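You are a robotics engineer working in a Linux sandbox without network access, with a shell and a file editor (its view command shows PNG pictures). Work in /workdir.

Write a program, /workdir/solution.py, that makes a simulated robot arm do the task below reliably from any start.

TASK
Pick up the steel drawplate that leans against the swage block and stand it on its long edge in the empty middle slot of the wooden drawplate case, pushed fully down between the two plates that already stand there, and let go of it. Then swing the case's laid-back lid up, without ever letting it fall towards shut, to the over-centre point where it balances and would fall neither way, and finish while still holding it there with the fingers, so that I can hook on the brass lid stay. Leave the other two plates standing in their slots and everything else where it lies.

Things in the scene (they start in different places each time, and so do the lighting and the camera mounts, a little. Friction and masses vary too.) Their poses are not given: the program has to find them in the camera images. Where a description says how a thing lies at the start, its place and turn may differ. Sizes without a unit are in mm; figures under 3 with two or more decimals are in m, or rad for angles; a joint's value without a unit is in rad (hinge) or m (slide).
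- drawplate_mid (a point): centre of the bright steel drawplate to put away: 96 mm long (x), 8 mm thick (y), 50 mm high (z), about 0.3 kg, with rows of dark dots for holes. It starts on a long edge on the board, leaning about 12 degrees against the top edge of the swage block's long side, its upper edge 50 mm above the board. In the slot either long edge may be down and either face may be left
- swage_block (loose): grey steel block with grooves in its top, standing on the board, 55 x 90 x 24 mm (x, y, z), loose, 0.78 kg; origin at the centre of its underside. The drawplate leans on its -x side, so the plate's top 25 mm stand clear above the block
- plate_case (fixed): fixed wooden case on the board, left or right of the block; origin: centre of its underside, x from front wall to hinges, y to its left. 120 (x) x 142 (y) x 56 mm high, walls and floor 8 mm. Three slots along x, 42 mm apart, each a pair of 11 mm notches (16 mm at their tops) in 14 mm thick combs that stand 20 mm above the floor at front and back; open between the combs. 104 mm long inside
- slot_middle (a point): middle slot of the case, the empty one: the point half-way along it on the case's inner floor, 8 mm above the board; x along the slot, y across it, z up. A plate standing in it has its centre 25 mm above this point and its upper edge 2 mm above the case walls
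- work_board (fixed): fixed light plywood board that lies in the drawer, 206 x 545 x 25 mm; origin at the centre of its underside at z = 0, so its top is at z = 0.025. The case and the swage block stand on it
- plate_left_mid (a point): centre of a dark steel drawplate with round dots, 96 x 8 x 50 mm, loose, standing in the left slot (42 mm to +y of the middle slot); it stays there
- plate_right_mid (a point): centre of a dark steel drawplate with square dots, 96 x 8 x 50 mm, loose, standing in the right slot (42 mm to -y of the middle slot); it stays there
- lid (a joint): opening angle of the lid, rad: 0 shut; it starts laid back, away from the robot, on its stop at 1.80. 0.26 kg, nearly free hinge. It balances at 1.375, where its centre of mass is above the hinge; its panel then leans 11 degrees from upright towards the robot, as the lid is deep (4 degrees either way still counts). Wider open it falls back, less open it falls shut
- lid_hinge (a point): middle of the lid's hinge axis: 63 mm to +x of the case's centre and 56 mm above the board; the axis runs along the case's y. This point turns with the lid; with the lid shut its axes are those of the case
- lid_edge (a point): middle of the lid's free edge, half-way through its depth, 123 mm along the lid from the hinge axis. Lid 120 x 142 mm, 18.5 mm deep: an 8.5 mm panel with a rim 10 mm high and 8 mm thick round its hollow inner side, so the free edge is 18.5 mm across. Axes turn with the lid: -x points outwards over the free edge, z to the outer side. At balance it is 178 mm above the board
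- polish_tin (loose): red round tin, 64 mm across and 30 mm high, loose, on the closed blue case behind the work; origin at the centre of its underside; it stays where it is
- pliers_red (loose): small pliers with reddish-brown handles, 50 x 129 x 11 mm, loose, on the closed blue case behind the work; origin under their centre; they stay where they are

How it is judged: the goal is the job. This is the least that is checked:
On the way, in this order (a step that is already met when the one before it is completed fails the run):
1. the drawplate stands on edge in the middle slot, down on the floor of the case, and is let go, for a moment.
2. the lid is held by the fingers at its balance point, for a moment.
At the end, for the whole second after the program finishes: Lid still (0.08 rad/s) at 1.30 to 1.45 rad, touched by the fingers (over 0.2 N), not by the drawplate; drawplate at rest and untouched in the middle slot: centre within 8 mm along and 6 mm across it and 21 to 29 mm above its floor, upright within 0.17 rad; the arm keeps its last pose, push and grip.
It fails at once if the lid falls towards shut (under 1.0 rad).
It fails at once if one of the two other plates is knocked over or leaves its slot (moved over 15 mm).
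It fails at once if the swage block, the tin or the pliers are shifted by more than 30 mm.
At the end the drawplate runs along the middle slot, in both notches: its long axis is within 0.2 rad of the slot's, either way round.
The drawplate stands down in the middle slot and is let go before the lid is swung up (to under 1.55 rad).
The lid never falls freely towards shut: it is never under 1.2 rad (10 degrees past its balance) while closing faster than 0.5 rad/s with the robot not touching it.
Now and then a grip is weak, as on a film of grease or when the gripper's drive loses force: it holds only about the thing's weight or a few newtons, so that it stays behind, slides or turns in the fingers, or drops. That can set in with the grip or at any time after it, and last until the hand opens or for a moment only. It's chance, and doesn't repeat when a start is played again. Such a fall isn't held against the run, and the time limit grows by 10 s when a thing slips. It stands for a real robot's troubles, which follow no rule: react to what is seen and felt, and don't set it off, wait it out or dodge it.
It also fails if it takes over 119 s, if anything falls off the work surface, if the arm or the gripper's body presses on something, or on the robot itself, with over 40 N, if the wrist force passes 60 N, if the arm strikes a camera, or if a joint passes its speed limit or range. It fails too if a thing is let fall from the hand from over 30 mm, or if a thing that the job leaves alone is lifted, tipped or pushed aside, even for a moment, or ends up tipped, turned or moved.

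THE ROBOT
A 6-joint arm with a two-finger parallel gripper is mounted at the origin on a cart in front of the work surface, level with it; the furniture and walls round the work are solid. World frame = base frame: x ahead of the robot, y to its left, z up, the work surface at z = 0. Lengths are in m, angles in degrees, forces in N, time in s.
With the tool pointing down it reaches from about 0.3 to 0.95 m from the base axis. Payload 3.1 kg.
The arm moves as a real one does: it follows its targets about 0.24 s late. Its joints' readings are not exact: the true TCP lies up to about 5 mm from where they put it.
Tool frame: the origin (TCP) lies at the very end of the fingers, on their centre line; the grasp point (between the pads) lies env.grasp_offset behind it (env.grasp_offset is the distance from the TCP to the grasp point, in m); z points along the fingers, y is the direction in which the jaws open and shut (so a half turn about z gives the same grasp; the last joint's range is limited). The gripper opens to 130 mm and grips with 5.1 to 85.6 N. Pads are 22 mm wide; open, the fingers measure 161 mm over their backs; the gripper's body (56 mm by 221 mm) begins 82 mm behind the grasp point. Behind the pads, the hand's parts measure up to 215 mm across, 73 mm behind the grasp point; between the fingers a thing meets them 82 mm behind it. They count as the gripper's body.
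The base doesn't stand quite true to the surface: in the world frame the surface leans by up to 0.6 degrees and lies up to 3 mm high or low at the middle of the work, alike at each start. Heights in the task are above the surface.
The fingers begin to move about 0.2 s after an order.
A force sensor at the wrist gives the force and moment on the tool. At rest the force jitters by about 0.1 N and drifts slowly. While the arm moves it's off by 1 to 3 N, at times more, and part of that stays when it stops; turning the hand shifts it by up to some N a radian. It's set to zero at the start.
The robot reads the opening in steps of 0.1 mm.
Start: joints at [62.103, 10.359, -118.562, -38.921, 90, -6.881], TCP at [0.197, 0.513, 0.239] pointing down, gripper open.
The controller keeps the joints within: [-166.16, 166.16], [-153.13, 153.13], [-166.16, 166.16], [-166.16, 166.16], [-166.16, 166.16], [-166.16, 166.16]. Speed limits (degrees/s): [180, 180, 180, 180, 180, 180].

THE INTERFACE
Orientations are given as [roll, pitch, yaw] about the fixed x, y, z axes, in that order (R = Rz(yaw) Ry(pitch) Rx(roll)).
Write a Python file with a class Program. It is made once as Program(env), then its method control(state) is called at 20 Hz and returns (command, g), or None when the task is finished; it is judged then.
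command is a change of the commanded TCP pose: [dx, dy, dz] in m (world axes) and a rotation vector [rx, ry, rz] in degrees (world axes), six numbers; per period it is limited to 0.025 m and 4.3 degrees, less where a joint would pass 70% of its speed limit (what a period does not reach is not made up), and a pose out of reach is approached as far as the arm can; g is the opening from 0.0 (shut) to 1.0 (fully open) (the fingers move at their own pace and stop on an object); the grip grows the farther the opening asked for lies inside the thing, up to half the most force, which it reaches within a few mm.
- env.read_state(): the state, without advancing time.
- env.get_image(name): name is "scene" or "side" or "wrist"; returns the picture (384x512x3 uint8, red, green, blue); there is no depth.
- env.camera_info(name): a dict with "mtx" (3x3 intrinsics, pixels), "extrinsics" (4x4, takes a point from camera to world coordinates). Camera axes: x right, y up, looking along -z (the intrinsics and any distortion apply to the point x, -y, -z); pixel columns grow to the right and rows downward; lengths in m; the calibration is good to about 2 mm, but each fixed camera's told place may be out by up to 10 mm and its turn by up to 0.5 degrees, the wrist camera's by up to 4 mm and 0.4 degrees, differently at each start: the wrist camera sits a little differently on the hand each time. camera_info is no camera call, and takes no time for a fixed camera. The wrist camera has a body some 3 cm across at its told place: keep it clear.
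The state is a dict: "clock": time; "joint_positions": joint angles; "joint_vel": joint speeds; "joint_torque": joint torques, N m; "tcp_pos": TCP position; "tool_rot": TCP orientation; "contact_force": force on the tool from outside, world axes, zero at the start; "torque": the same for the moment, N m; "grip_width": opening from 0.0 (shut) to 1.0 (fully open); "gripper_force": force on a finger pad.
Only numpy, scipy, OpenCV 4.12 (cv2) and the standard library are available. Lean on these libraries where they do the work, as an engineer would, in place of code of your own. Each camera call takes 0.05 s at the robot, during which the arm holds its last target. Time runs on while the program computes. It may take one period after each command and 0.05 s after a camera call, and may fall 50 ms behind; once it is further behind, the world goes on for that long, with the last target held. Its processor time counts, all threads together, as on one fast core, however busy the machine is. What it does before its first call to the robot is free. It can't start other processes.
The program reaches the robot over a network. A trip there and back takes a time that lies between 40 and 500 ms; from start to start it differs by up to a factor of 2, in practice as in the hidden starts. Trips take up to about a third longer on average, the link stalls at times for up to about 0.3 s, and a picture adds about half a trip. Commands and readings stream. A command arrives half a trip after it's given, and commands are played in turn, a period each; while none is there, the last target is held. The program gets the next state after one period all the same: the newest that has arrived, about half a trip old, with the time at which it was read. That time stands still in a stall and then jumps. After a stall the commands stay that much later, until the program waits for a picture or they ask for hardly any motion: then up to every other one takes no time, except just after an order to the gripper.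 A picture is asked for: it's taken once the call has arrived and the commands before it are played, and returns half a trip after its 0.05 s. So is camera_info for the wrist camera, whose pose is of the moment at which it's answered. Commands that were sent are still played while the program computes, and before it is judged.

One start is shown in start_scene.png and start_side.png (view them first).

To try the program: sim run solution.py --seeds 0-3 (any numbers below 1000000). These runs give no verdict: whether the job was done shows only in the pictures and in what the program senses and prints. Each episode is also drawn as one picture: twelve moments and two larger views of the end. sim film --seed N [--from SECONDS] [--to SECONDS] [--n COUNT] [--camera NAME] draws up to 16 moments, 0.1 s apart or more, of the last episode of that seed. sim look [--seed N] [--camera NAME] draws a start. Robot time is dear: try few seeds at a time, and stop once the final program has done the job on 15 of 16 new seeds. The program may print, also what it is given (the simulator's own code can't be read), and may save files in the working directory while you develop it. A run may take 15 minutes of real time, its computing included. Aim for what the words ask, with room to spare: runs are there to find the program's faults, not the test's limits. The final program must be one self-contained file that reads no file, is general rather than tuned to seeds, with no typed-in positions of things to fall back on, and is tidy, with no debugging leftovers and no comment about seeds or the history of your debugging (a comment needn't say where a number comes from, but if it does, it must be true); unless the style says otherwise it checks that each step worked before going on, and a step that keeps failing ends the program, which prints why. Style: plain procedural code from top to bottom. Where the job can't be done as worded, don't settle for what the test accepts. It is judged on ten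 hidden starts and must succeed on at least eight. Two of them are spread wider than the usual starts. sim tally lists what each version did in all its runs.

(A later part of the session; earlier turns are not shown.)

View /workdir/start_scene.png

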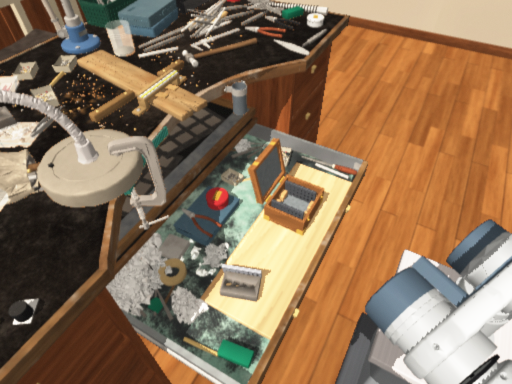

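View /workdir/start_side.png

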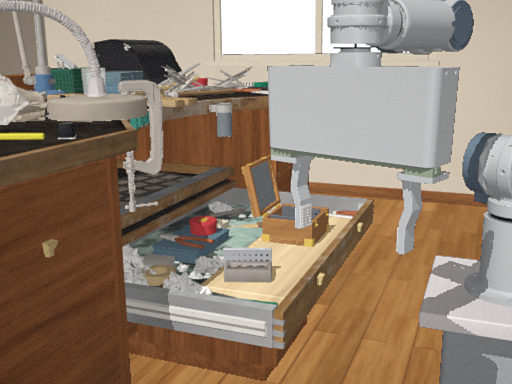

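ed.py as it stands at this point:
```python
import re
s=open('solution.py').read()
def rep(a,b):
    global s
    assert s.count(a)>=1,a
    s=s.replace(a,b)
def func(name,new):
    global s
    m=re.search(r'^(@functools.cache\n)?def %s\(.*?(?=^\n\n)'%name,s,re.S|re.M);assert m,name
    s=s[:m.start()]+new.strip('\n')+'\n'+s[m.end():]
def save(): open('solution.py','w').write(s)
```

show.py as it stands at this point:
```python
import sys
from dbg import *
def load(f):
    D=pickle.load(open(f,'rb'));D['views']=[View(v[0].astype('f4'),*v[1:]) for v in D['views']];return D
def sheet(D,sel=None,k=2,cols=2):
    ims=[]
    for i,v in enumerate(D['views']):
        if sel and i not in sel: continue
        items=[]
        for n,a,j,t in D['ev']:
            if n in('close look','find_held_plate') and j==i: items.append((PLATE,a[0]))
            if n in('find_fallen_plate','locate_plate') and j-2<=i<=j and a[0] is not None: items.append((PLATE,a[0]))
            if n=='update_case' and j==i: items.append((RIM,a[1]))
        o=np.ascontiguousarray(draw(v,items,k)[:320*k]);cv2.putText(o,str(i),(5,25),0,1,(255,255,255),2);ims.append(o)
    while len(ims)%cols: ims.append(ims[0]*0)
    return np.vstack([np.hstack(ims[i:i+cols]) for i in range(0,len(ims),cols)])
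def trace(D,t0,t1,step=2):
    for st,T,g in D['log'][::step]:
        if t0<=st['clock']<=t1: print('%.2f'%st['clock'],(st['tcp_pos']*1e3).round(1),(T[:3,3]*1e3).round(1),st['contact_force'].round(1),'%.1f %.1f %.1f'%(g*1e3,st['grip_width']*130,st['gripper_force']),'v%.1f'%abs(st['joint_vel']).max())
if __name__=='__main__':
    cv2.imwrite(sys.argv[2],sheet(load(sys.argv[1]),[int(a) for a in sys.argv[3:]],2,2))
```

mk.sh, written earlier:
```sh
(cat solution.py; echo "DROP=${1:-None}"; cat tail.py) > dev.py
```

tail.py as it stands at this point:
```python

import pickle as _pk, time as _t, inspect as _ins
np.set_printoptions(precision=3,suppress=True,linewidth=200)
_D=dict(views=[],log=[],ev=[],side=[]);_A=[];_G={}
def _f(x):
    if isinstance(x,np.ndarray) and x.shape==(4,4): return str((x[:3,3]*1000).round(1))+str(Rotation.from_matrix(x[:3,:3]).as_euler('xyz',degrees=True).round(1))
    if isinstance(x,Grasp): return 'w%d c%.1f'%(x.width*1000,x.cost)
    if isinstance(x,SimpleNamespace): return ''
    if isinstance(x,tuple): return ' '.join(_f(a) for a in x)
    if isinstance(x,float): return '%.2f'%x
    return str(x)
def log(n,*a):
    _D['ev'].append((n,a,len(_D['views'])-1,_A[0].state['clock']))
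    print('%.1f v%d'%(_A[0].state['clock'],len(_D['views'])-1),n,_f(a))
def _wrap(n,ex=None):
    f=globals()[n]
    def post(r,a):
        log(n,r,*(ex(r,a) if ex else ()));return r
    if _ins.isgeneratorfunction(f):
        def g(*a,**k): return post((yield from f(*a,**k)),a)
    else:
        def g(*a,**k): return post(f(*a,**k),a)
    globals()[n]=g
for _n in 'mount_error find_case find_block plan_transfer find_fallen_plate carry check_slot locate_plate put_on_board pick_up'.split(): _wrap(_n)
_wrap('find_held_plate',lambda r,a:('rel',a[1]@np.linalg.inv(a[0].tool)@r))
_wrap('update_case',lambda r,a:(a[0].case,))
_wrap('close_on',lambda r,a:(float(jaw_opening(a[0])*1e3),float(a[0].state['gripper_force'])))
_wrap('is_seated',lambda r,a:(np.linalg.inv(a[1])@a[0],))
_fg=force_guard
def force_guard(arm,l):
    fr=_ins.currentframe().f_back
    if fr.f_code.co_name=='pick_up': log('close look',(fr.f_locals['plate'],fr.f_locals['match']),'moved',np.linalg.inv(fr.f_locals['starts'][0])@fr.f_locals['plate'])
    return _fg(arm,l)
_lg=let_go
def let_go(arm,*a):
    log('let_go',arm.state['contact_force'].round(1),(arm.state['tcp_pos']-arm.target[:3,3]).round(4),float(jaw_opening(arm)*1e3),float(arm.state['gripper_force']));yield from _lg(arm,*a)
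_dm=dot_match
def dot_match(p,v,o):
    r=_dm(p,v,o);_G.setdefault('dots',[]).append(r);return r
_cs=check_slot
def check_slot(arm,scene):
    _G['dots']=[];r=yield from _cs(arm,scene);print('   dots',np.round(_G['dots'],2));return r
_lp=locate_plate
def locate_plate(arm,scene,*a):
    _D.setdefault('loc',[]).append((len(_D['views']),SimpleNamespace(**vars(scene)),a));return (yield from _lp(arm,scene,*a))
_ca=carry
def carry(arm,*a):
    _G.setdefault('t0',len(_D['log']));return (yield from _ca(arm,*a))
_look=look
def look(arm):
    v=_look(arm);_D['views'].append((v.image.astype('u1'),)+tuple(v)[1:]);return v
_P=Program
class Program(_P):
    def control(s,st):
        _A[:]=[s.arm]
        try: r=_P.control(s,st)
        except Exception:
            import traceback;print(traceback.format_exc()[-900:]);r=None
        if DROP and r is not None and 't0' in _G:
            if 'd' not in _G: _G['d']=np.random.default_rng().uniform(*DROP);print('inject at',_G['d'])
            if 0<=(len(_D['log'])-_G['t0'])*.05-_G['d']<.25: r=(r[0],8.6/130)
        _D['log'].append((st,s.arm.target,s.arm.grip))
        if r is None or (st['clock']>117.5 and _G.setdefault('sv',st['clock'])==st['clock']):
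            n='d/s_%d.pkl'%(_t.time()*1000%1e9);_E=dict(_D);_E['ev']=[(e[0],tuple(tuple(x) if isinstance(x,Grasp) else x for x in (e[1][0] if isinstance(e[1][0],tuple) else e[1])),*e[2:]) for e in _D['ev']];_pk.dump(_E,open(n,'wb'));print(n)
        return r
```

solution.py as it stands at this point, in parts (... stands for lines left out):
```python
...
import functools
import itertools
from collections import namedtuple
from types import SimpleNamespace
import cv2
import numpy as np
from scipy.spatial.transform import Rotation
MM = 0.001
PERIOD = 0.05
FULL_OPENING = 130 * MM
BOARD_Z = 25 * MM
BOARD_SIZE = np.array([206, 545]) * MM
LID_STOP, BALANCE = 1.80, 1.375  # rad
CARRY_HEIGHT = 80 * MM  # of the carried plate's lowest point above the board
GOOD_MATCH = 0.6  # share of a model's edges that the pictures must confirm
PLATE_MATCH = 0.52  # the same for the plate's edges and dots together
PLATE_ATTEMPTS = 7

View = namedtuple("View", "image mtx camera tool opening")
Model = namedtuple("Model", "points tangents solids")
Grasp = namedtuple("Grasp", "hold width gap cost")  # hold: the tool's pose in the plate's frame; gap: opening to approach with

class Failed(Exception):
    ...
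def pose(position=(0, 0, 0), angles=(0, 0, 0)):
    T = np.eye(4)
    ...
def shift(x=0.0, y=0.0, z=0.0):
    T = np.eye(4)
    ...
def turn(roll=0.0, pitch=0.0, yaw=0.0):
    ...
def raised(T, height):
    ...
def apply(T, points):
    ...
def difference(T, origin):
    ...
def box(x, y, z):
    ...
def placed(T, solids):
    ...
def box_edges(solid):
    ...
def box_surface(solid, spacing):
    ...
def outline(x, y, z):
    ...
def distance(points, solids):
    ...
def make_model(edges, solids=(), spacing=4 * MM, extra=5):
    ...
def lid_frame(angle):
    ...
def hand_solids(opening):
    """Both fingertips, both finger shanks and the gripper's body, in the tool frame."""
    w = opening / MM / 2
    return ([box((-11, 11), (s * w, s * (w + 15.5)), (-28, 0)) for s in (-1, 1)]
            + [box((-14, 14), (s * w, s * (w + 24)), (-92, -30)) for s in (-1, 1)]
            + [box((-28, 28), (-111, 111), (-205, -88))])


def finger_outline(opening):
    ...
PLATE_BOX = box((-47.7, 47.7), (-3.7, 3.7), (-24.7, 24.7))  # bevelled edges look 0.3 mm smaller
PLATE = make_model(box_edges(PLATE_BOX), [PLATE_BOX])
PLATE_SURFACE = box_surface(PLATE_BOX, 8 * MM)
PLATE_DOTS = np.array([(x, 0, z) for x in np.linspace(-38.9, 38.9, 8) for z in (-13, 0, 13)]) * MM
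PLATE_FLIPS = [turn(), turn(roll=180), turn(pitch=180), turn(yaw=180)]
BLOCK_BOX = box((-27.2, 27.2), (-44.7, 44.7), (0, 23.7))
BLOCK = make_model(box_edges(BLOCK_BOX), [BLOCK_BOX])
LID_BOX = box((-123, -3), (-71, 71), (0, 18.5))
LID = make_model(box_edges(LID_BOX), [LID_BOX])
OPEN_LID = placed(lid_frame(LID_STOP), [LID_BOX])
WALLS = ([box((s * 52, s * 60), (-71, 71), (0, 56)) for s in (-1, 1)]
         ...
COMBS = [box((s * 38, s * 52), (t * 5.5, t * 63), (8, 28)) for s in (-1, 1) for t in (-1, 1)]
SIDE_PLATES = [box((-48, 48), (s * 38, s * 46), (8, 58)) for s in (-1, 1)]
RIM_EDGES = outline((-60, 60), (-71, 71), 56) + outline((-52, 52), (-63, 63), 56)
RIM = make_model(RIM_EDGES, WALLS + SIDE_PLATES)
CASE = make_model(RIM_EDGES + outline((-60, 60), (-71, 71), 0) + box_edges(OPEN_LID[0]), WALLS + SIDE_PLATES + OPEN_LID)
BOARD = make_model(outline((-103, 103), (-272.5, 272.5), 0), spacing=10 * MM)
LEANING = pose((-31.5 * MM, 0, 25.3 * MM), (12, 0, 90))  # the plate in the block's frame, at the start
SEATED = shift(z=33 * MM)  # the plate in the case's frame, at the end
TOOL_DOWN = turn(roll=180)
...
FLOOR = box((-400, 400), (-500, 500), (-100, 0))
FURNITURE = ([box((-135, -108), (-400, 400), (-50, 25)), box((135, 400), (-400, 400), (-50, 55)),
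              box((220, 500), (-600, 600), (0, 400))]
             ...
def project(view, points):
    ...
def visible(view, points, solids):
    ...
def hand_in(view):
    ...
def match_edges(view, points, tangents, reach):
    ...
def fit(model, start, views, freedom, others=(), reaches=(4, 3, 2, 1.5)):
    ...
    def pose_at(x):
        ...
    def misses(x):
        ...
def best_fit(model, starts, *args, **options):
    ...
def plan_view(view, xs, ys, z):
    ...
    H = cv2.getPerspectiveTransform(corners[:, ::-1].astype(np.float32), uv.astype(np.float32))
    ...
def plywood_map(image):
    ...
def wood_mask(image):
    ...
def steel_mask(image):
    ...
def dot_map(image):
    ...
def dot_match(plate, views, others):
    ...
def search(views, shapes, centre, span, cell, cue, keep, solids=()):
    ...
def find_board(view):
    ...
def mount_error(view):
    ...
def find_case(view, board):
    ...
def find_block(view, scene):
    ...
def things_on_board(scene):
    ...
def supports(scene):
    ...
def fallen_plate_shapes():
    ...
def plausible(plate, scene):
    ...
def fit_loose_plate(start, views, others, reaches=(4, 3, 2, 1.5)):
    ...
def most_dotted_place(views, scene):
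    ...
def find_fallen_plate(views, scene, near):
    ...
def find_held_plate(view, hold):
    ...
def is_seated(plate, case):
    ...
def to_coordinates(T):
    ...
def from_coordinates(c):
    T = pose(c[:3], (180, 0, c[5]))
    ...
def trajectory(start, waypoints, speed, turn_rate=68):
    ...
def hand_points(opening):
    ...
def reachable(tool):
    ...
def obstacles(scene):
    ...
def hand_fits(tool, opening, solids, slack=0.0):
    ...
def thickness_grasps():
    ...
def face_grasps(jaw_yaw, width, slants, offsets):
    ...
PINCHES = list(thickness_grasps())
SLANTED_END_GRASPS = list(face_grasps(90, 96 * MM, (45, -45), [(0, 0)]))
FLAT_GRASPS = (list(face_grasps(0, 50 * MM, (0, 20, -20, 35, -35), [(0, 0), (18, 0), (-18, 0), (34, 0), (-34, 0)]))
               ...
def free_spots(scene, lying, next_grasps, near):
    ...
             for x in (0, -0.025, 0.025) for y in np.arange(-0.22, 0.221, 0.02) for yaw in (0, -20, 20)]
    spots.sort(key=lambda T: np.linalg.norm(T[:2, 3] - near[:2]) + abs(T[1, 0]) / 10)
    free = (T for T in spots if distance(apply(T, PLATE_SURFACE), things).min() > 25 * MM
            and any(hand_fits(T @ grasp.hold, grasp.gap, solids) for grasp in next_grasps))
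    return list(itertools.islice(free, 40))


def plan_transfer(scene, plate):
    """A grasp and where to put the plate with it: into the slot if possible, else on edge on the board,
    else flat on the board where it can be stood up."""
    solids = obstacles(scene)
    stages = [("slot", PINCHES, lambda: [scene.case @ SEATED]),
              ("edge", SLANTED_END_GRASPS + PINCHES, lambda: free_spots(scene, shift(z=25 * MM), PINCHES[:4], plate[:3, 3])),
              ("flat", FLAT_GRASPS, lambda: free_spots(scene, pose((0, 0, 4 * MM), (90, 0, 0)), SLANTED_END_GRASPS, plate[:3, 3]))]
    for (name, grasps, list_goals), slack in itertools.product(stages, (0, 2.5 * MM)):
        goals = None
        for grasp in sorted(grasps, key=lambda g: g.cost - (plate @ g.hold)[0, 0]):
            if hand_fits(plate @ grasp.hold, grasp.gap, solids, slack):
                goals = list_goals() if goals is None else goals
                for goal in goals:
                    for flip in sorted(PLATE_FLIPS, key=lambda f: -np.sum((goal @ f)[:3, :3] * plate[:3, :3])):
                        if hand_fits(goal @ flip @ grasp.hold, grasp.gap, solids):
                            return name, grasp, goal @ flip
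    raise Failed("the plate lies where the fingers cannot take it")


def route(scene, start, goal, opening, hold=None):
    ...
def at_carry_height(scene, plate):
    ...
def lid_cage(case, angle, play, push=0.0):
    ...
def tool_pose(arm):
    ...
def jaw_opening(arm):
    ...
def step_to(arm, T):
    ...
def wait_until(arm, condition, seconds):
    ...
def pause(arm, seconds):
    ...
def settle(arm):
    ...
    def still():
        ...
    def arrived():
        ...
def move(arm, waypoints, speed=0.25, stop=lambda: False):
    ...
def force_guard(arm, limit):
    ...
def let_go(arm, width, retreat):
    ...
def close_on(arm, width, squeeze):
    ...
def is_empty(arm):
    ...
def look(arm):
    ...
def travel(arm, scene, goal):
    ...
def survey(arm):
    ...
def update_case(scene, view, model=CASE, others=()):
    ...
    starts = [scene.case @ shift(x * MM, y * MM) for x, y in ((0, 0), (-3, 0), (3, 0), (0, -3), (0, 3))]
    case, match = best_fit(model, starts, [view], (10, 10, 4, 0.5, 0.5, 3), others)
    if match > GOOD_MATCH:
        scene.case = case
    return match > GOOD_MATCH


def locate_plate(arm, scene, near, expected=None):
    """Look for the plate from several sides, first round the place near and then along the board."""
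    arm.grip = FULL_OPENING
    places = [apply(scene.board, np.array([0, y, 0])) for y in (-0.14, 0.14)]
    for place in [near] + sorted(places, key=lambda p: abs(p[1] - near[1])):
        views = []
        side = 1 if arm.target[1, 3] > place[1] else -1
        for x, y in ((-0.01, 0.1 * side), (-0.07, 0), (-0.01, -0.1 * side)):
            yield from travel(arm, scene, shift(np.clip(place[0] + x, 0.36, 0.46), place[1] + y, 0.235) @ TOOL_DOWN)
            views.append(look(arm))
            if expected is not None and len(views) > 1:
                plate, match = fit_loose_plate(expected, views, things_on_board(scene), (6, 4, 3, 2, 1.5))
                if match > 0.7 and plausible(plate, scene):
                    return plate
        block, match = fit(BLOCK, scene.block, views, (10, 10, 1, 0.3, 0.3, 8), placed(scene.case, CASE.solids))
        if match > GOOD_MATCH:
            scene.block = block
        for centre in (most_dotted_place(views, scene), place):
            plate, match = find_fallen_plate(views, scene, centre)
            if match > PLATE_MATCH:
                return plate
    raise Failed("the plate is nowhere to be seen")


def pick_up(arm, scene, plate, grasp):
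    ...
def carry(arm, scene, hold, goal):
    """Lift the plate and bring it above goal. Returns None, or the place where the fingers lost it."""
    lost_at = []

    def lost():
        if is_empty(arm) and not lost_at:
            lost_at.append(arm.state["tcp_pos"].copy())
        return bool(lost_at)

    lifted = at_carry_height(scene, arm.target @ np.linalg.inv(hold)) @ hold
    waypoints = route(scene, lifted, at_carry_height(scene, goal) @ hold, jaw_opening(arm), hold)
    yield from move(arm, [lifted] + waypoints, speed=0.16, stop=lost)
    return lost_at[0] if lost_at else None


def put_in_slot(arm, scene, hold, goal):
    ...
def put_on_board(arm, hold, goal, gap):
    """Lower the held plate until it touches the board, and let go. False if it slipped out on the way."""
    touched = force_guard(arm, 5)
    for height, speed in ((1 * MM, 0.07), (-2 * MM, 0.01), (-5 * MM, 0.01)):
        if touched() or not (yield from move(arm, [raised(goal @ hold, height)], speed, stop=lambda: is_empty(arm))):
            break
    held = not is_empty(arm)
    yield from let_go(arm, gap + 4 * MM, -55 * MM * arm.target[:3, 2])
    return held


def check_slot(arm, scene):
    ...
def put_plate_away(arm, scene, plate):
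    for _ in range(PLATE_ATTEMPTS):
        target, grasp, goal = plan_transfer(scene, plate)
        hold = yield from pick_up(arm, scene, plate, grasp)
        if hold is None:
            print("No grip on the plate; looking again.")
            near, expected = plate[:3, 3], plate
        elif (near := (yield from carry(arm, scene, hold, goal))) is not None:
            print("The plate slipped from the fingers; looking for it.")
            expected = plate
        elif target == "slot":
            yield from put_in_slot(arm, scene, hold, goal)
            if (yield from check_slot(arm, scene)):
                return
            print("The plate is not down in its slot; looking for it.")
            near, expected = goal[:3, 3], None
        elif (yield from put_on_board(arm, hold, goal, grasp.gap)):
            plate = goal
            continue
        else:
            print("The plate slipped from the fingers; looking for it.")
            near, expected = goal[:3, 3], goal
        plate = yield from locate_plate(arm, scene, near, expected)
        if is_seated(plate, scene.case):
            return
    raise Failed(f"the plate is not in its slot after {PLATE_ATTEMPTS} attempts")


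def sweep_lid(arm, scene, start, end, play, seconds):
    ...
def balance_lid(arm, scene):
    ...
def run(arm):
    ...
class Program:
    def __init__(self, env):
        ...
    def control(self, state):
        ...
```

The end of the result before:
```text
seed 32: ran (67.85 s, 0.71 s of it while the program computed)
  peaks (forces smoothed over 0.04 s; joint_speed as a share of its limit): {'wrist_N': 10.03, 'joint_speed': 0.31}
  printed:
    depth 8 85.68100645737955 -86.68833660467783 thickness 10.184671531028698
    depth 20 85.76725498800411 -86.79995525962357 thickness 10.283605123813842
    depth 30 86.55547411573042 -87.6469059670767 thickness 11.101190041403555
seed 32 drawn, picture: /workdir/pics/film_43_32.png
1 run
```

```bash
cd /workdir; python3 - <<'E'
from ed import *
rep("(s * w, s * (w + 15.5)), (-28, 0))","(s * w, s * (w + 10.5)), (-28, 0))")
rep("(-92, -30))","(-92, -31))")
func('plan_transfer','''
def standing_spots(scene, plate):
    return free_spots(scene, shift(z=25 * MM), PINCHES[:4], plate[:3, 3])


def lying_spots(scene, plate):
    return free_spots(scene, pose((0, 0, 4 * MM), (90, 0, 0)), SLANTED_END_GRASPS, plate[:3, 3])


def first_goal(goals, plate, grasp, solids):
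    """The first of the goals at which the hand fits with this grasp, turned as little as may be; or None."""
    for goal in goals:
        for flip in sorted(PLATE_FLIPS, key=lambda f: -np.sum((goal @ f)[:3, :3] * plate[:3, :3])):
            if hand_fits(goal @ flip @ grasp.hold, grasp.gap, solids):
                return goal @ flip
    return None


def lies_in_case(plate, case):
    """Whether the plate has fallen flat, or end down, between the other two."""
    relative = np.linalg.inv(case) @ plate
    return (np.all(np.abs(relative[:3, 3]) < np.array([20, 15, 45]) * MM)
            and abs(relative[2, 1]) > 0.8 and abs(relative[1, 2]) > 0.95)


def grasp_in_case(plate, case):
    """For a plate lying between the other two: its pose once slid to the middle, and a grasp across its width."""
    relative = np.linalg.inv(case) @ plate
    slope = -np.arcsin(relative[2, 0] * np.sign(relative[0, 0]))
    centred = case @ pose(relative[:3, 3] * [1, 0, 1], (90, np.degrees(slope), 0))
    lowest_corner = apply(centred, np.array([-40 * MM * np.clip(slope, -0.4, 0.4), -2.5 * MM, 0]))
    tool = case @ TOOL_DOWN
    tool[:3, 3] = lowest_corner + 11 * MM * np.clip(slope / 0.2, -1, 1) * case[:3, 0]
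    return centred, Grasp(np.linalg.inv(centred) @ tool, 50 * MM, 58 * MM, 0)


def plan_transfer(scene, plate):
    """A grasp and where to put the plate with it: into the slot if possible, else on edge on the board,
    else flat on the board where it can be stood up. Returns (to the slot?, grasp, goal)."""
    solids = obstacles(scene)
    if lies_in_case(plate, scene.case):
        centred, grasp = grasp_in_case(plate, scene.case)
        goal = first_goal(lying_spots(scene, plate), centred, grasp, placed(shift(z=-2 * MM), solids))
        if goal is not None:
            return False, grasp, goal
    stages = [(PINCHES, None), (SLANTED_END_GRASPS + PINCHES, standing_spots), (FLAT_GRASPS, lying_spots)]
    for grasps, spots in stages:
        goals = [scene.case @ SEATED] if spots is None else spots(scene, plate)
        ranked = sorted(grasps, key=lambda g: g.cost - (plate @ g.hold)[0, 0])
        # On the second pass the fingertips may brush what the plate lies on.
        for slack, grasp in itertools.product((0, 2.5 * MM), ranked):
            if hand_fits(raised(plate @ grasp.hold, slack), grasp.gap, solids):
                goal = first_goal(goals, plate, grasp, solids)
                if goal is not None:
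                    return spots is None, grasp, goal
    raise Failed("the plate lies where the fingers cannot take it")
''')
func('hand_fits','''
def hand_fits(tool, opening, solids):
    points, room = hand_points(opening)
    return reachable(tool) and np.all(distance(apply(tool, points), solids) >= room)
''')
func('pick_up','''
def close_look(arm, scene, plate, tool):
    """Move to just short of the tool pose and refit the plate from there; None if it is not as expected."""
    yield from travel(arm, scene, tool @ shift(z=-65 * MM))
    views, others = [look(arm)], things_on_board(scene)
    upright_axis = np.abs(plate[2, :3]) > 0.7
    freedom = np.r_[np.where(upright_axis, 1, 8), np.where(upright_axis, 5, 1)]
    across = plate[:3, 1 if upright_axis[2] else 2]
    starts = [shift(*(y * MM * across)) @ plate @ shift(x * MM) for x in (0, -3, 3) for y in (0, -4, 4)]

    def merit(result):
        # Seen edge-on, a fit shifted along the plate can match nearly as well, so such a shift counts against it.
        T, edges = result
        return edges + dot_match(T, views, others) / 2 - 0.012 * abs((T - plate)[:3, 3] @ plate[:3, 0]) / MM

    closer, match = max((fit(PLATE, start, views, freedom, others) for start in starts), key=merit)
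    return closer if match > CLOSE_MATCH else None


def grip_at(arm, tool, grasp):
    """Make the last short move to the tool pose and close on the plate; True if the grip is firm."""
    touched = force_guard(arm, 8)
    yield from move(arm, [tool], speed=0.015, stop=touched)
    if touched():
        yield from move(arm, [tool_pose(arm) @ shift(z=-1.5 * MM)], speed=0.02)
    if np.linalg.norm(difference(arm.target, tool)[:3]) < 4.5 * MM:
        for _ in range(2):
            if (yield from close_on(arm, grasp.width, 3 * MM)) and arm.state["gripper_force"] > 15:
                return True
            arm.grip = grasp.gap
            yield from wait_until(arm, lambda: jaw_opening(arm) > grasp.gap - MM, 2.0)
    return False


def pick_up(arm, scene, plate, grasp):
    """Grip the plate. Returns the tool's pose in the plate's frame, or None."""
    arm.grip = min(grasp.gap + 14 * MM, FULL_OPENING)
    plate = yield from close_look(arm, scene, plate, plate @ grasp.hold)
    if plate is None:
        return None
    arm.grip = grasp.gap
    tool = plate @ grasp.hold
    touched = force_guard(arm, 8)
    yield from move(arm, [tool @ shift(z=-25 * MM), tool @ shift(z=-12 * MM)], speed=(0.12, 0.05))
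    if not touched() and (yield from grip_at(arm, tool, grasp)):
        return np.linalg.inv(plate) @ arm.target
    yield from let_go(arm, grasp.gap, -50 * MM * tool[:3, 2])
    return None


def pick_out_of_case(arm, scene, plate):
    """Grip a plate that lies between the other two. The fingers only just fit beside it, so they first press
    on its face and slide it to the middle. Returns the tool's pose in the plate's frame, or None."""
    centred, grasp = grasp_in_case(plate, scene.case)
    arm.grip = 80 * MM
    plate = yield from close_look(arm, scene, plate, raised(centred @ grasp.hold, 20 * MM))
    if plate is None:
        return None
    update_case(scene, look(arm))
    centred, grasp = grasp_in_case(plate, scene.case)
    tool = centred @ grasp.hold
    aside = (plate - centred)[:3, 3]
    on_face = 6.5 * MM / abs(centred[2, 1])
    arm.grip = 20 * MM
    pressing = force_guard(arm, 7)
    yield from move(arm, [shift(*aside) @ raised(tool, on_face + 3 * MM)], speed=0.07)
    if np.linalg.norm(aside) > 1.5 * MM:
        for _ in range(4):
            if not pressing():
                yield from move(arm, [raised(arm.target, -2 * MM)], speed=0.02)
        yield from move(arm, [shift(*(-1.2 * aside)) @ arm.target], speed=0.015)
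    yield from move(arm, [raised(arm.target, 6 * MM), raised(tool, on_face + 3 * MM)], speed=0.03)
    arm.grip = grasp.gap
    yield from wait_until(arm, lambda: jaw_opening(arm) > grasp.gap - MM, 1.5)
    if (yield from grip_at(arm, tool, grasp)):
        return np.linalg.inv(centred) @ arm.target
    yield from let_go(arm, grasp.gap - 3 * MM, (0, 0, 60 * MM))
    return None
''')
rep("PLATE_MATCH = 0.52","CLOSE_MATCH = 0.5  # the same for a plate whose place is already known\nPLATE_MATCH = 0.52")
rep('''        target, grasp, goal = plan_transfer(scene, plate)
        hold = yield from pick_up(arm, scene, plate, grasp)
''','''        to_slot, grasp, goal = plan_transfer(scene, plate)
        if lies_in_case(plate, scene.case):
            hold = yield from pick_out_of_case(arm, scene, plate)
        else:
            hold = yield from pick_up(arm, scene, plate, grasp)
''')
rep('elif target == "slot":','elif to_slot:')
rep('''        if goal is not None:
            return False, grasp, goal
    stages''','''        if goal is None:
            raise Failed("there is no room on the board to lay the plate down")
        return False, grasp, goal
    stages''')
rep("[lifted] + waypoints, speed=0.16,","[lifted] + waypoints, speed=[0.16] + [0.24] * len(waypoints),")
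rep("yield from let_go(arm, gap + 4 * MM,","yield from let_go(arm, gap + 8 * MM,")
save()
t=open('tail.py').read()
i=t.index('_fg=force_guard');j=t.index('_lg=let_go')
t=t[:i]+'''_cl=close_look
def close_look(arm,sc,p,tool):
    r=yield from _cl(arm,sc,p,tool)
    if r is None: log('close look None',0)
    else: log('close look',r,'moved',np.linalg.inv(p)@r)
    return r
_ga=grip_at
def grip_at(arm,tool,g):
    r=yield from _ga(arm,tool,g);log('grip_at',r,np.linalg.inv(tool)@tool_pose(arm),arm.state['contact_force'].round(1));return r
'''+t[j:]
t=t.replace("_G.setdefault('t0',len(_D['log']));","_G.setdefault('t0',len(_D['log']));_G['case']=a[0].case;")
t=t.replace("""            if 0<=(len(_D['log'])-_G['t0'])*.05-_G['d']<.25: r=(r[0],8.6/130)""","""            if _G['d']>10:
                if abs(apply(np.linalg.inv(_G['case']),s.arm.target[:3,3])[1])*1e3<_G['d']: _G['t0']=len(_D['log']);_G['d']=0
            if 0<=(len(_D['log'])-_G['t0'])*.05-_G['d']<DUR: r=(r[0],GAP/130)""")
open('tail.py','w').write(t)
E
echo '(cat solution.py; echo "DROP=${1:-None};DUR=${2:-.25};GAP=${3:-8.6}"; cat tail.py) > dev.py' > mk.sh
OMP_NUM_THREADS=1 python3 - <<'E'
from show import *
for f in ['d/s_223281323.pkl','d/s_223278324.pkl','d/s_223380455.pkl','d/s_223349697.pkl','d/s_223376705.pkl']:
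    D=load(f);i,sc,a=D['loc'][0];P=[a for n,a,j,t in D['ev'] if n=='locate_plate'][0][0]
    t=time.time();n,g,goal=plan_transfer(sc,P);print(lies_in_case(P,sc.case),n,g.width,s6(goal),to_coordinates(goal@g.hold),time.time()-t)
    if lies_in_case(P,sc.case):
        c,g=grasp_in_case(P,sc.case);print('  ',s6(np.linalg.inv(sc.case)@c@g.hold),[apply(g.hold,np.array([x*MM,0,0]))*1e3 for x in(-11,11)])
E
```

```text
True False 0.05 [441.  -73.7  29.5][90.    0.    0.27] [  0.4349  -0.0737   0.0319   0.1252 -26.2174   0.2738] 0.34215641021728516
   [-11.4   0.   37.9][180.   0.   0.] [array([-16. ,  -2.5,  -0. ]), array([3.7367, 7.2192, 0.    ])]
True False 0.05 [ 442.2 -225.8   29. ][ 90.    -0.   -19.86] [  0.4366  -0.2238   0.031   -8.1919 -22.6744 -19.8639] 0.2443253993988037
   [-11.4  -0.   34.9][180.   0.   0.] [array([-16. ,  -2.5,   0. ]), array([4.081 , 6.4864, 0.    ])]
True False 0.05 [ 444.1 -206.6   28.2][90.    0.    0.34] [ 0.444  -0.2066  0.0257 -0.0021  0.3544  0.3425] 0.19836139678955078
   [-0.5 -0.  28.4][180.   0.   0.] [array([-11.0926,  -2.4298,  -0.    ]), array([10.907 , -2.5659,  0.    ])]
False False 0.096 [441.1 153.6  28.7][  90.     -0.   -179.61] [  0.4411   0.1541   0.03   -19.9996  -0.136   90.3897] 0.6189780235290527
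False False 0.096 [442.5  33.8  29.3][  90.      0.   -179.76] [  0.4425   0.0342   0.0305 -19.9999  -0.0847  90.2426] 0.45296311378479004
```

```bash
cd /workdir; sh mk.sh "(30,95)"; sim run dev.py --seeds 40-45 | grep -v "drawn\|pick_up\|carry None\|check_slot True\|update_case True\|mount_error\|v0 find\|locate_plate\|dots"
```

```text
seed 40: ran (124.36 s, 4.58 s of it while the program computed)
  peaks (forces smoothed over 0.04 s; joint_speed as a share of its limit): {'wrist_N': 14.53, 'joint_speed': 0.51}
  printed:
    5.3 v0 plan_transfer True w8 c0.0 [ 455.8 -139.    56.5][ -0.   -0.7 167.7]
    9.1 v1 close look [433.2  28.2  49.2][ 12.7   0.  157.8] moved [-0.7  1.3 -0. ][0.2 0.1 0.2]
    13.8 v1 close_on True 7.71 42.80
    13.8 v1 grip_at True [ 0.3  0.2 -0. ][0. 0. 0.] [-0.4 -0.1  0.8]
    inject at 51.51622277093614
    16.3 v1 carry [ 0.456 -0.139  0.138]
    The plate slipped from the fingers; looking for it.
    24.6 v4 find_fallen_plate [ 449.8 -136.1   56.2][ 89.4 -25.1 167.7] 0.89413965
    24.6 v4 is_seated False [-6.5  1.5 32.6][ 89.4 -24.4 179.9]
    24.6 v4 plan_transfer False w50 c0.0 [439.4 153.1  27.5][90.   0.   0.1]
    30.0 v5 close look [ 449.8 -136.9   56. ][ 89.4 -25.1 167.6] moved [-0.2 -0.1 -0.7][ 0. -0.  0.]
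    42.7 v6 close_on True 48.77 42.80
    42.7 v6 grip_at True [ 0.1 -0.7  0. ][ 0. -0.  0.] [-1.4  0.5  2.7]
    44.9 v6 carry [ 0.444 -0.137  0.074]
    The plate slipped from the fingers; looking for it.
    50.2 v8 is_seated False [-8.8  1.8 32.1][  88.9  -23.8 -179.5]
    50.2 v8 plan_transfer False w50 c0.0 [439.4 153.1  27.5][90.   0.   0.1]
    53.1 v9 close look [ 449.5 -137.4   56.2][ 89.1 -24.4 167.7] moved [-1.1 -0.1 -0.7][ 0.  -0.3  0. ]
    61.5 v10 close_on True 48.89 42.80
    61.5 v10 grip_at True [ 0.1 -0.1  0. ][ 0. -0.  0.] [ 0.3 -0.3  0. ]
    68.7 v10 let_go [-3.1 -1.1  6.7] [ 0.001 -0.     0.001] 48.89 42.81
    70.0 v10 put_on_board True
    70.0 v10 plan_transfer False w96 c2.2 [439.4 153.1  48.5][-180.     0.     0.1]
    73.9 v11 close look [440.  152.5  27.5][90.  -0.   0.5] moved [0.6 0.  0.6][-0.   0.3  0. ]
    78.6 v11 close_on True 94.09 42.80
    78.6 v11 grip_at True [ 0.1 -0.1  0.1][ 0.  0. -0.] [-0.6  0.3 -0.4]
    85.8 v11 let_go [ 0.2 -2.2  2.3] [ 0.001 -0.     0.   ] 93.97 37.67
    87.1 v11 put_on_board True
    87.1 v11 plan_transfer True w8 c0.0 [ 457.  -140.2   57.6][179.9   0.5 -12.3]
    90.8 v12 close look [439.5 152.8  48.5][179.8   0.2   0.4] moved [0.1 0.3 0. ][-0.2 -0.2 -0.3]
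    95.5 v12 close_on True 7.71 42.80
    95.5 v12 grip_at True [ 0.2  0.2 -0. ][0. 0. 0.] [ 0.1 -0.4 -0.3]
    99.4 v13 find_held_plate [ 457.2 -140.4  128.7][180.    1.  -12.4] rel [0.1 0.1 0. ][-0.  -0.5  0. ]
    105.5 v13 let_go [-3.6  1.1 14. ] [ 0.002 -0.001  0.002] 7.95 9.60
    112.8 v15 is_seated True [ 2.2  0.7 33.4][ 1.5 -0.8 -0.3]
    d/s_223794592.pkl
    121.9 v15 close_on True 17.68 31.80
    The plate is in its slot and the lid is held at 1.377 rad.
    d/s_223800037.pkl
seed 41: ran (95.16 s, 28.44 s of it while the program computed)
  peaks (forces smoothed over 0.04 s; joint_speed as a share of its limit): {'wrist_N': 4.59, 'joint_speed': 0.39}
  printed:
    5.2 v0 plan_transfer True w8 c0.0 [461.4 129.2  56.8][   0.3   -0.6 -170.4]
    9.0 v1 close look [ 465.8 -110.3   49.5][  13.    -0.2 -176.5] moved [-0.3  0.5  0.1][ 0.4 -0.2  0. ]
    13.5 v1 close_on True 7.71 42.79
    13.5 v1 grip_at True [ 0.1  0.1 -0. ][0. 0. 0.] [ 0.6 -0.  -0.8]
    inject at 59.99912039907795
    16.4 v1 carry [0.462 0.129 0.138]
    The plate slipped from the fingers; looking for it.
    24.1 v4 find_fallen_plate [467.1  78.5  88.9][-0.  19.7  0.4] 0.3552797
    24.1 v4 find_fallen_plate [469.   86.3  78.8][ 26.1 -40.5 172.8] 0.4409104
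    36.3 v7 find_fallen_plate None 0.00
    36.3 v7 find_fallen_plate [470.7  80.6  92. ][163.   47.6   5.4] 0.44615418
    49.7 v10 find_fallen_plate [469.5  74.6  89.7][108.2  -1.5 160.8] 0.6230391
    49.7 v10 is_seated False [ -1.4 -55.4  65.6][107.6  -1.2 151.2]
    49.7 v10 plan_transfer False w96 c2.2 [464.5  10.8  48.8][180.    0.    0.3]
    55.5 v11 close look None 0
    No grip on the plate; looking again.
    63.9 v14 find_fallen_plate None 0.00
    63.9 v14 find_fallen_plate None 0.00
    76.0 v17 find_fallen_plate None 0.00
    76.0 v17 find_fallen_plate [472.3  80.9  88.8][162.5  48.4   5.5] 0.4174297
    88.8 v20 find_fallen_plate None 0.00
    88.8 v20 find_fallen_plate [ 474.5 -126.6   35.6][113.7   0.6   3.4] 0.16016215
    Stopped: the plate is nowhere to be seen.
    d/s_223805643.pkl
seed 42: ran (96.67 s, 14.81 s of it while the program computed)
  peaks (forces smoothed over 0.04 s; joint_speed as a share of its limit): {'wrist_N': 16.37, 'joint_speed': 0.4}
  printed:
    4.8 v0 plan_transfer True w8 c0.0 [467.2  31.7  57.5][   0.    -0.2 -173.9]
    8.3 v1 close look [ 469.3 -163.8   49.8][  12.6   -0.1 -155.1] moved [ 1.2  0.5 -0.1][ 0.4 -0.1  0.1]
    12.4 v1 close_on True 7.71 42.79
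    12.4 v1 grip_at True [-0.2  0.1 -0. ][ 0.  -0.   0.2] [ 0.6 -2.6  0.1]
    inject at 84.56474892857386
    15.0 v1 carry [0.467 0.031 0.138]
    The plate slipped from the fingers; looking for it.
    21.7 v4 find_fallen_plate [546.1 208.   77.6][-4.  73.7 86.3] 0.35347772
    21.7 v4 find_fallen_plate [476.5 -14.6 102.7][11.4 -0.3  6.2] 0.36821166
    33.2 v7 find_fallen_plate [523.8 257.   69.8][ 15.1  88.6 -77.2] 0.25352496
    33.2 v7 find_fallen_plate [466.3  87.7  82.7][9.8 0.7 6.1] 0.39248952
    45.8 v10 find_fallen_plate [474.3 -50.6  49.5][-0.3  0.6  9.9] 0.9312978
    45.8 v10 is_seated False [ -1.7 -82.6  25. ][-0.2  0.4  3.8]
    45.8 v10 plan_transfer False w96 c2.2 [417.5 -87.5  49.5][-0.   0.  20.4]
    52.2 v11 close look [474.1 -51.7  49.3][-0.1  0.5 10.1] moved [-0.4 -1.1 -0.2][ 0.2 -0.   0.2]
    56.4 v11 close_on True 93.85 35.69
    56.4 v11 grip_at True [ 0.  -0.  -0.1][ 0. -0.  0.] [-1.   1.2 -0.3]
    61.7 v11 let_go [-3.4 -0.2  7.6] [ 0.001 -0.     0.001] 93.74 29.34
    62.9 v11 put_on_board True
    62.9 v11 plan_transfer True w8 c0.0 [467.2  31.7  57.5][-0.   0.2  6.1]
    66.5 v12 close look [417.9 -87.5  49.5][ 0.7 -0.  19.8] moved [ 0.3 -0.1  0. ][ 0.7 -0.  -0.6]
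    70.7 v12 close_on True 7.71 42.73
    70.7 v12 grip_at True [-0.   0.2 -0.1][0. 0. 0.] [ 0.2 -0.6  0.1]
    73.5 v13 find_held_plate [467.4  29.8 129.4][-0.4 -0.   6. ] rel [ 0.1 -0.1 -0. ][-0.1 -0.2  0. ]
    79.3 v13 let_go [-5.2 -1.1 15.5] [ 0.002 -0.     0.002] 7.95 9.64
    85.8 v15 is_seated True [ 1.6 -0.9 31.8][1.2 0.5 0.1]
    94.4 v15 close_on True 17.80 32.20
    The plate is in its slot and the lid is held at 1.378 rad.
    d/s_223767363.pkl
seed 43: ran (104.02 s, 4.47 s of it while the program computed)
  peaks (forces smoothed over 0.04 s; joint_speed as a share of its limit): {'wrist_N': 39.26, 'joint_speed': 0.48}
  printed:
    5.2 v0 plan_transfer True w8 c0.0 [453.9 142.3  56.5][   0.4   -0.3 -170. ]
    9.0 v1 close look [ 457.9 -141.    48.9][  12.9   -0.  -172.2] moved [ 0.5  0.4 -0. ][ 0.3 -0.   0.5]
    13.6 v1 close_on True 7.71 42.79
    13.6 v1 grip_at True [0.1 0.1 0. ][0. 0. 0.] [ 0.5 -1.7 -0.5]
    inject at 33.30762216064617
    16.6 v1 carry [0.454 0.142 0.138]
    The plate slipped from the fingers; looking for it.
    24.5 v4 find_fallen_plate [449.4 150.2  54.8][90.3  0.1 14.1] 0.9023763
    24.5 v4 is_seated False [-3.1  8.6 31.3][90.7 -0.2  4.1]
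    24.5 v4 plan_transfer False w50 c0.0 [441.8  10.8  27.5][90.   0.   0.3]
    30.0 v5 close look [449.  150.3  54.7][90.3  0.1 14. ] moved [-0.3 -0.1 -0.2][-0.  -0.1  0. ]
    43.3 v6 close_on True 49.95 41.83
    43.3 v6 grip_at True [-0.1 -0.2  0.1][ 0.1 -0.  -0. ] [ 0.7 -1.2  0.2]
    49.6 v6 let_go [-4.8 -0.8 16.6] [ 0.002 -0.     0.002] 49.95 41.72
    50.9 v6 put_on_board True
    50.9 v6 plan_transfer False w96 c2.2 [441.8  10.8  48.5][   0.    -0.  -179.7]
    54.6 v7 close look [443.8  10.7  27.7][90.  -0.1  3.4] moved [2.  0.2 0.1][0.  3.1 0.1]
    59.2 v7 close_on True 94.45 42.79
    59.2 v7 grip_at True [ 0.1 -0.1 -0.1][ 0. -0.  0.] [-2.1 -1.   0.2]
    66.2 v7 let_go [-4.1 -0.2 12. ] [0.001 0.    0.001] 94.45 42.68
    67.5 v7 put_on_board True
    67.5 v7 plan_transfer True w8 c0.0 [452.9 142.2  56.2][   0.3   -0.4 -170. ]
    71.2 v8 close look [442.9   9.7  48.6][ -0.1  -0.1 179.5] moved [-1.1  1.2  0. ][-0.1 -0.1 -0.8]
    75.7 v8 close_on True 7.71 42.79
    75.7 v8 grip_at True [ 0.1  0.2 -0. ][ 0. -0.  0.] [ 0.3 -1.7  0.1]
    78.9 v9 find_held_plate [453.5 141.9 128.5][   0.3   -0.5 -170.1] rel [-0.4  0.2 -0.1][ 0.  -0.1 -0. ]
    85.2 v9 let_go [-5.  -2.7 19.9] [0.003 0.001 0.003] 7.95 9.50
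    92.5 v11 is_seated True [ 2.8  0.2 33.6][ 0.1 -0.3 -0.1]
    101.5 v11 close_on True 17.80 32.30
    The plate is in its slot and the lid is held at 1.376 rad.
    d/s_223772056.pkl
seed 44: stopped at 49.28 s: the arm or the gripper's body pressed on something with over 40 N (49.28 s, 3.92 s of it while the program computed)
  peaks (forces smoothed over 0.04 s; joint_speed as a share of its limit): {'wrist_N': 10.25, 'joint_speed': 0.67}
  printed:
    4.8 v0 plan_transfer True w8 c0.0 [418.6 108.   56.5][   0.1   -0.7 -166.3]
    8.7 v1 close look [ 426.  -252.8   48.9][ 12.4  -0.2 176.9] moved [-1.   0.4  0.1][ 0.5 -0.2 -0.2]
    12.9 v1 close_on True 7.71 42.80
    12.9 v1 grip_at True [ 0.   0.1 -0. ][0. 0. 0.] [ 0.8 -1.8  0.4]
    inject at 47.82400043328099
    16.1 v1 carry [0.419 0.108 0.138]
    The plate slipped from the fingers; looking for it.
    22.8 v4 find_fallen_plate [410.1 111.2  55.6][89.9 25.9 13.8] 0.922438
    22.8 v4 is_seated False [-7.5  5.1 32. ][90.  25.2  0.2]
    22.8 v4 plan_transfer False w50 c0.0 [439.  -48.6  27.5][90.   0.   0.4]
    28.0 v5 close look [410.7 111.   55.2][89.8 25.9 13.7] moved [ 0.7 -0.1  0.3][-0.  -0.2 -0. ]
    40.8 v6 close_on True 48.53 42.81
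    40.8 v6 grip_at True [ 0.3 -0.6 -0.2][ 0.  0. -0.] [0.5 2.8 4.7]
    47.8 v6 let_go [-2.6 -1.9  8.2] [0.006 0.007 0.004] 48.53 42.81
    49.0 v6 put_on_board True
    49.0 v6 plan_transfer False w96 c2.2 [439.  -48.6  48.5][   0.    -0.  -179.6]
seed 45: stopped at 119.01 s: out of time (119.01 s, 9.07 s of it while the program computed)
  peaks (forces smoothed over 0.04 s; joint_speed as a share of its limit): {'wrist_N': 19.48, 'joint_speed': 0.65}
  printed:
    4.7 v0 plan_transfer True w8 c0.0 [444.4  61.7  55.3][   0.2   -0.5 -170.7]
    8.1 v1 close look [ 461.9 -158.7   47.5][ 11.5  -0.  174.1] moved [ 0.3 -0.3 -0. ][-0.6 -0.   0. ]
    12.2 v1 close_on True 7.71 42.71
    12.2 v1 grip_at True [-0.   0.7 -0.1][-0.1 -0.  -0. ] [-0.9 -2.5  1.1]
    inject at 51.19024406608581
    14.8 v1 carry [0.445 0.061 0.136]
    The plate slipped from the fingers; looking for it.
    21.3 v4 find_fallen_plate [435.9  65.2  54.9][89.5 25.6  8.8] 0.92469704
    21.3 v4 is_seated False [-7.8  4.8 32.6][89.7 25.2 -0.3]
    21.3 v4 plan_transfer False w50 c0.0 [425.5 189.4  26.3][90.   0.   0.2]
    26.4 v5 close look [435.8  65.2  54.8][89.5 25.7  8.9] moved [-0.  -0.1 -0. ][-0.  0. -0.]
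    39.1 v6 close_on True 48.65 42.81
    39.1 v6 grip_at True [ 0.  -0.  -0.1][ 0.  0. -0.] [-1.8  2.1  2.6]
    45.9 v6 let_go [-4.  -3.2 10.3] [ 0.002 -0.005  0.003] 48.65 42.83
    47.2 v6 put_on_board True
    47.2 v6 plan_transfer False w96 c2.2 [425.5 189.4  47.3][-180.    -0.  -179.8]
    51.5 v7 close look [426.1 183.2  26.5][89.8  0.   0.7] moved [0.6 0.2 6.2][-0.2  0.6 -0. ]
    56.8 v7 close_on True 94.09 42.80
    56.8 v7 grip_at True [ 4.4 -0.7  3.4][ 0.  -1.1 -0.4] [-3.6 -0.9  0.5]
    67.5 v7 let_go [-0.5  0.9 -2.3] [ 0.001 -0.005  0.001] 94.09 42.79
    68.8 v7 put_on_board True
    68.8 v7 plan_transfer True w8 c0.0 [444.   61.4  56.5][-179.7   -0.5 -170.8]
    72.3 v8 close look [426.6 184.9  47.3][-179.5   -0.1 -179.5] moved [-1.1 -4.5 -0. ][ 0.5  0.1 -0.4]
    74.4 v8 let_go [-5.1 -1.  14.7] [ 0.002 -0.003  0.003] 18.98 7.28
    No grip on the plate; looking again.
    80.8 v10 is_seated False [  2.3 125.8  23.9][179.7  -0.5 171.9]
    80.8 v10 plan_transfer True w8 c0.0 [444.   61.4  56.5][-179.7   -0.5 -170.8]
    83.3 v11 close look [425.7 185.1  46.9][-179.5   -1.  -179.1] moved [ 0.5 -0.8 -0.1][ 0.5 -0.1  0.2]
    88.5 v11 close_on True 7.71 42.80
    88.5 v11 grip_at True [ 0.4  4.1 -0.8][ 0.1 -1.1 -0.5] [-0.1 -1.8  0.2]
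    91.6 v12 find_held_plate [445.2  56.1 128.2][-179.7   -1.6 -170.4] rel [-0.5 -0.  -0. ][ 0.1 -0.  -0. ]
    96.0 v12 let_go [-4.1 -1.7 19. ] [ 0.005 -0.005  0.004] 7.95 9.80
    102.9 v14 check_slot False
    The plate is not down in its slot; looking for it.
    111.2 v17 find_fallen_plate None 0.00
    111.2 v17 find_fallen_plate None 0.00
    d/s_223907149.pkl
6 run
```

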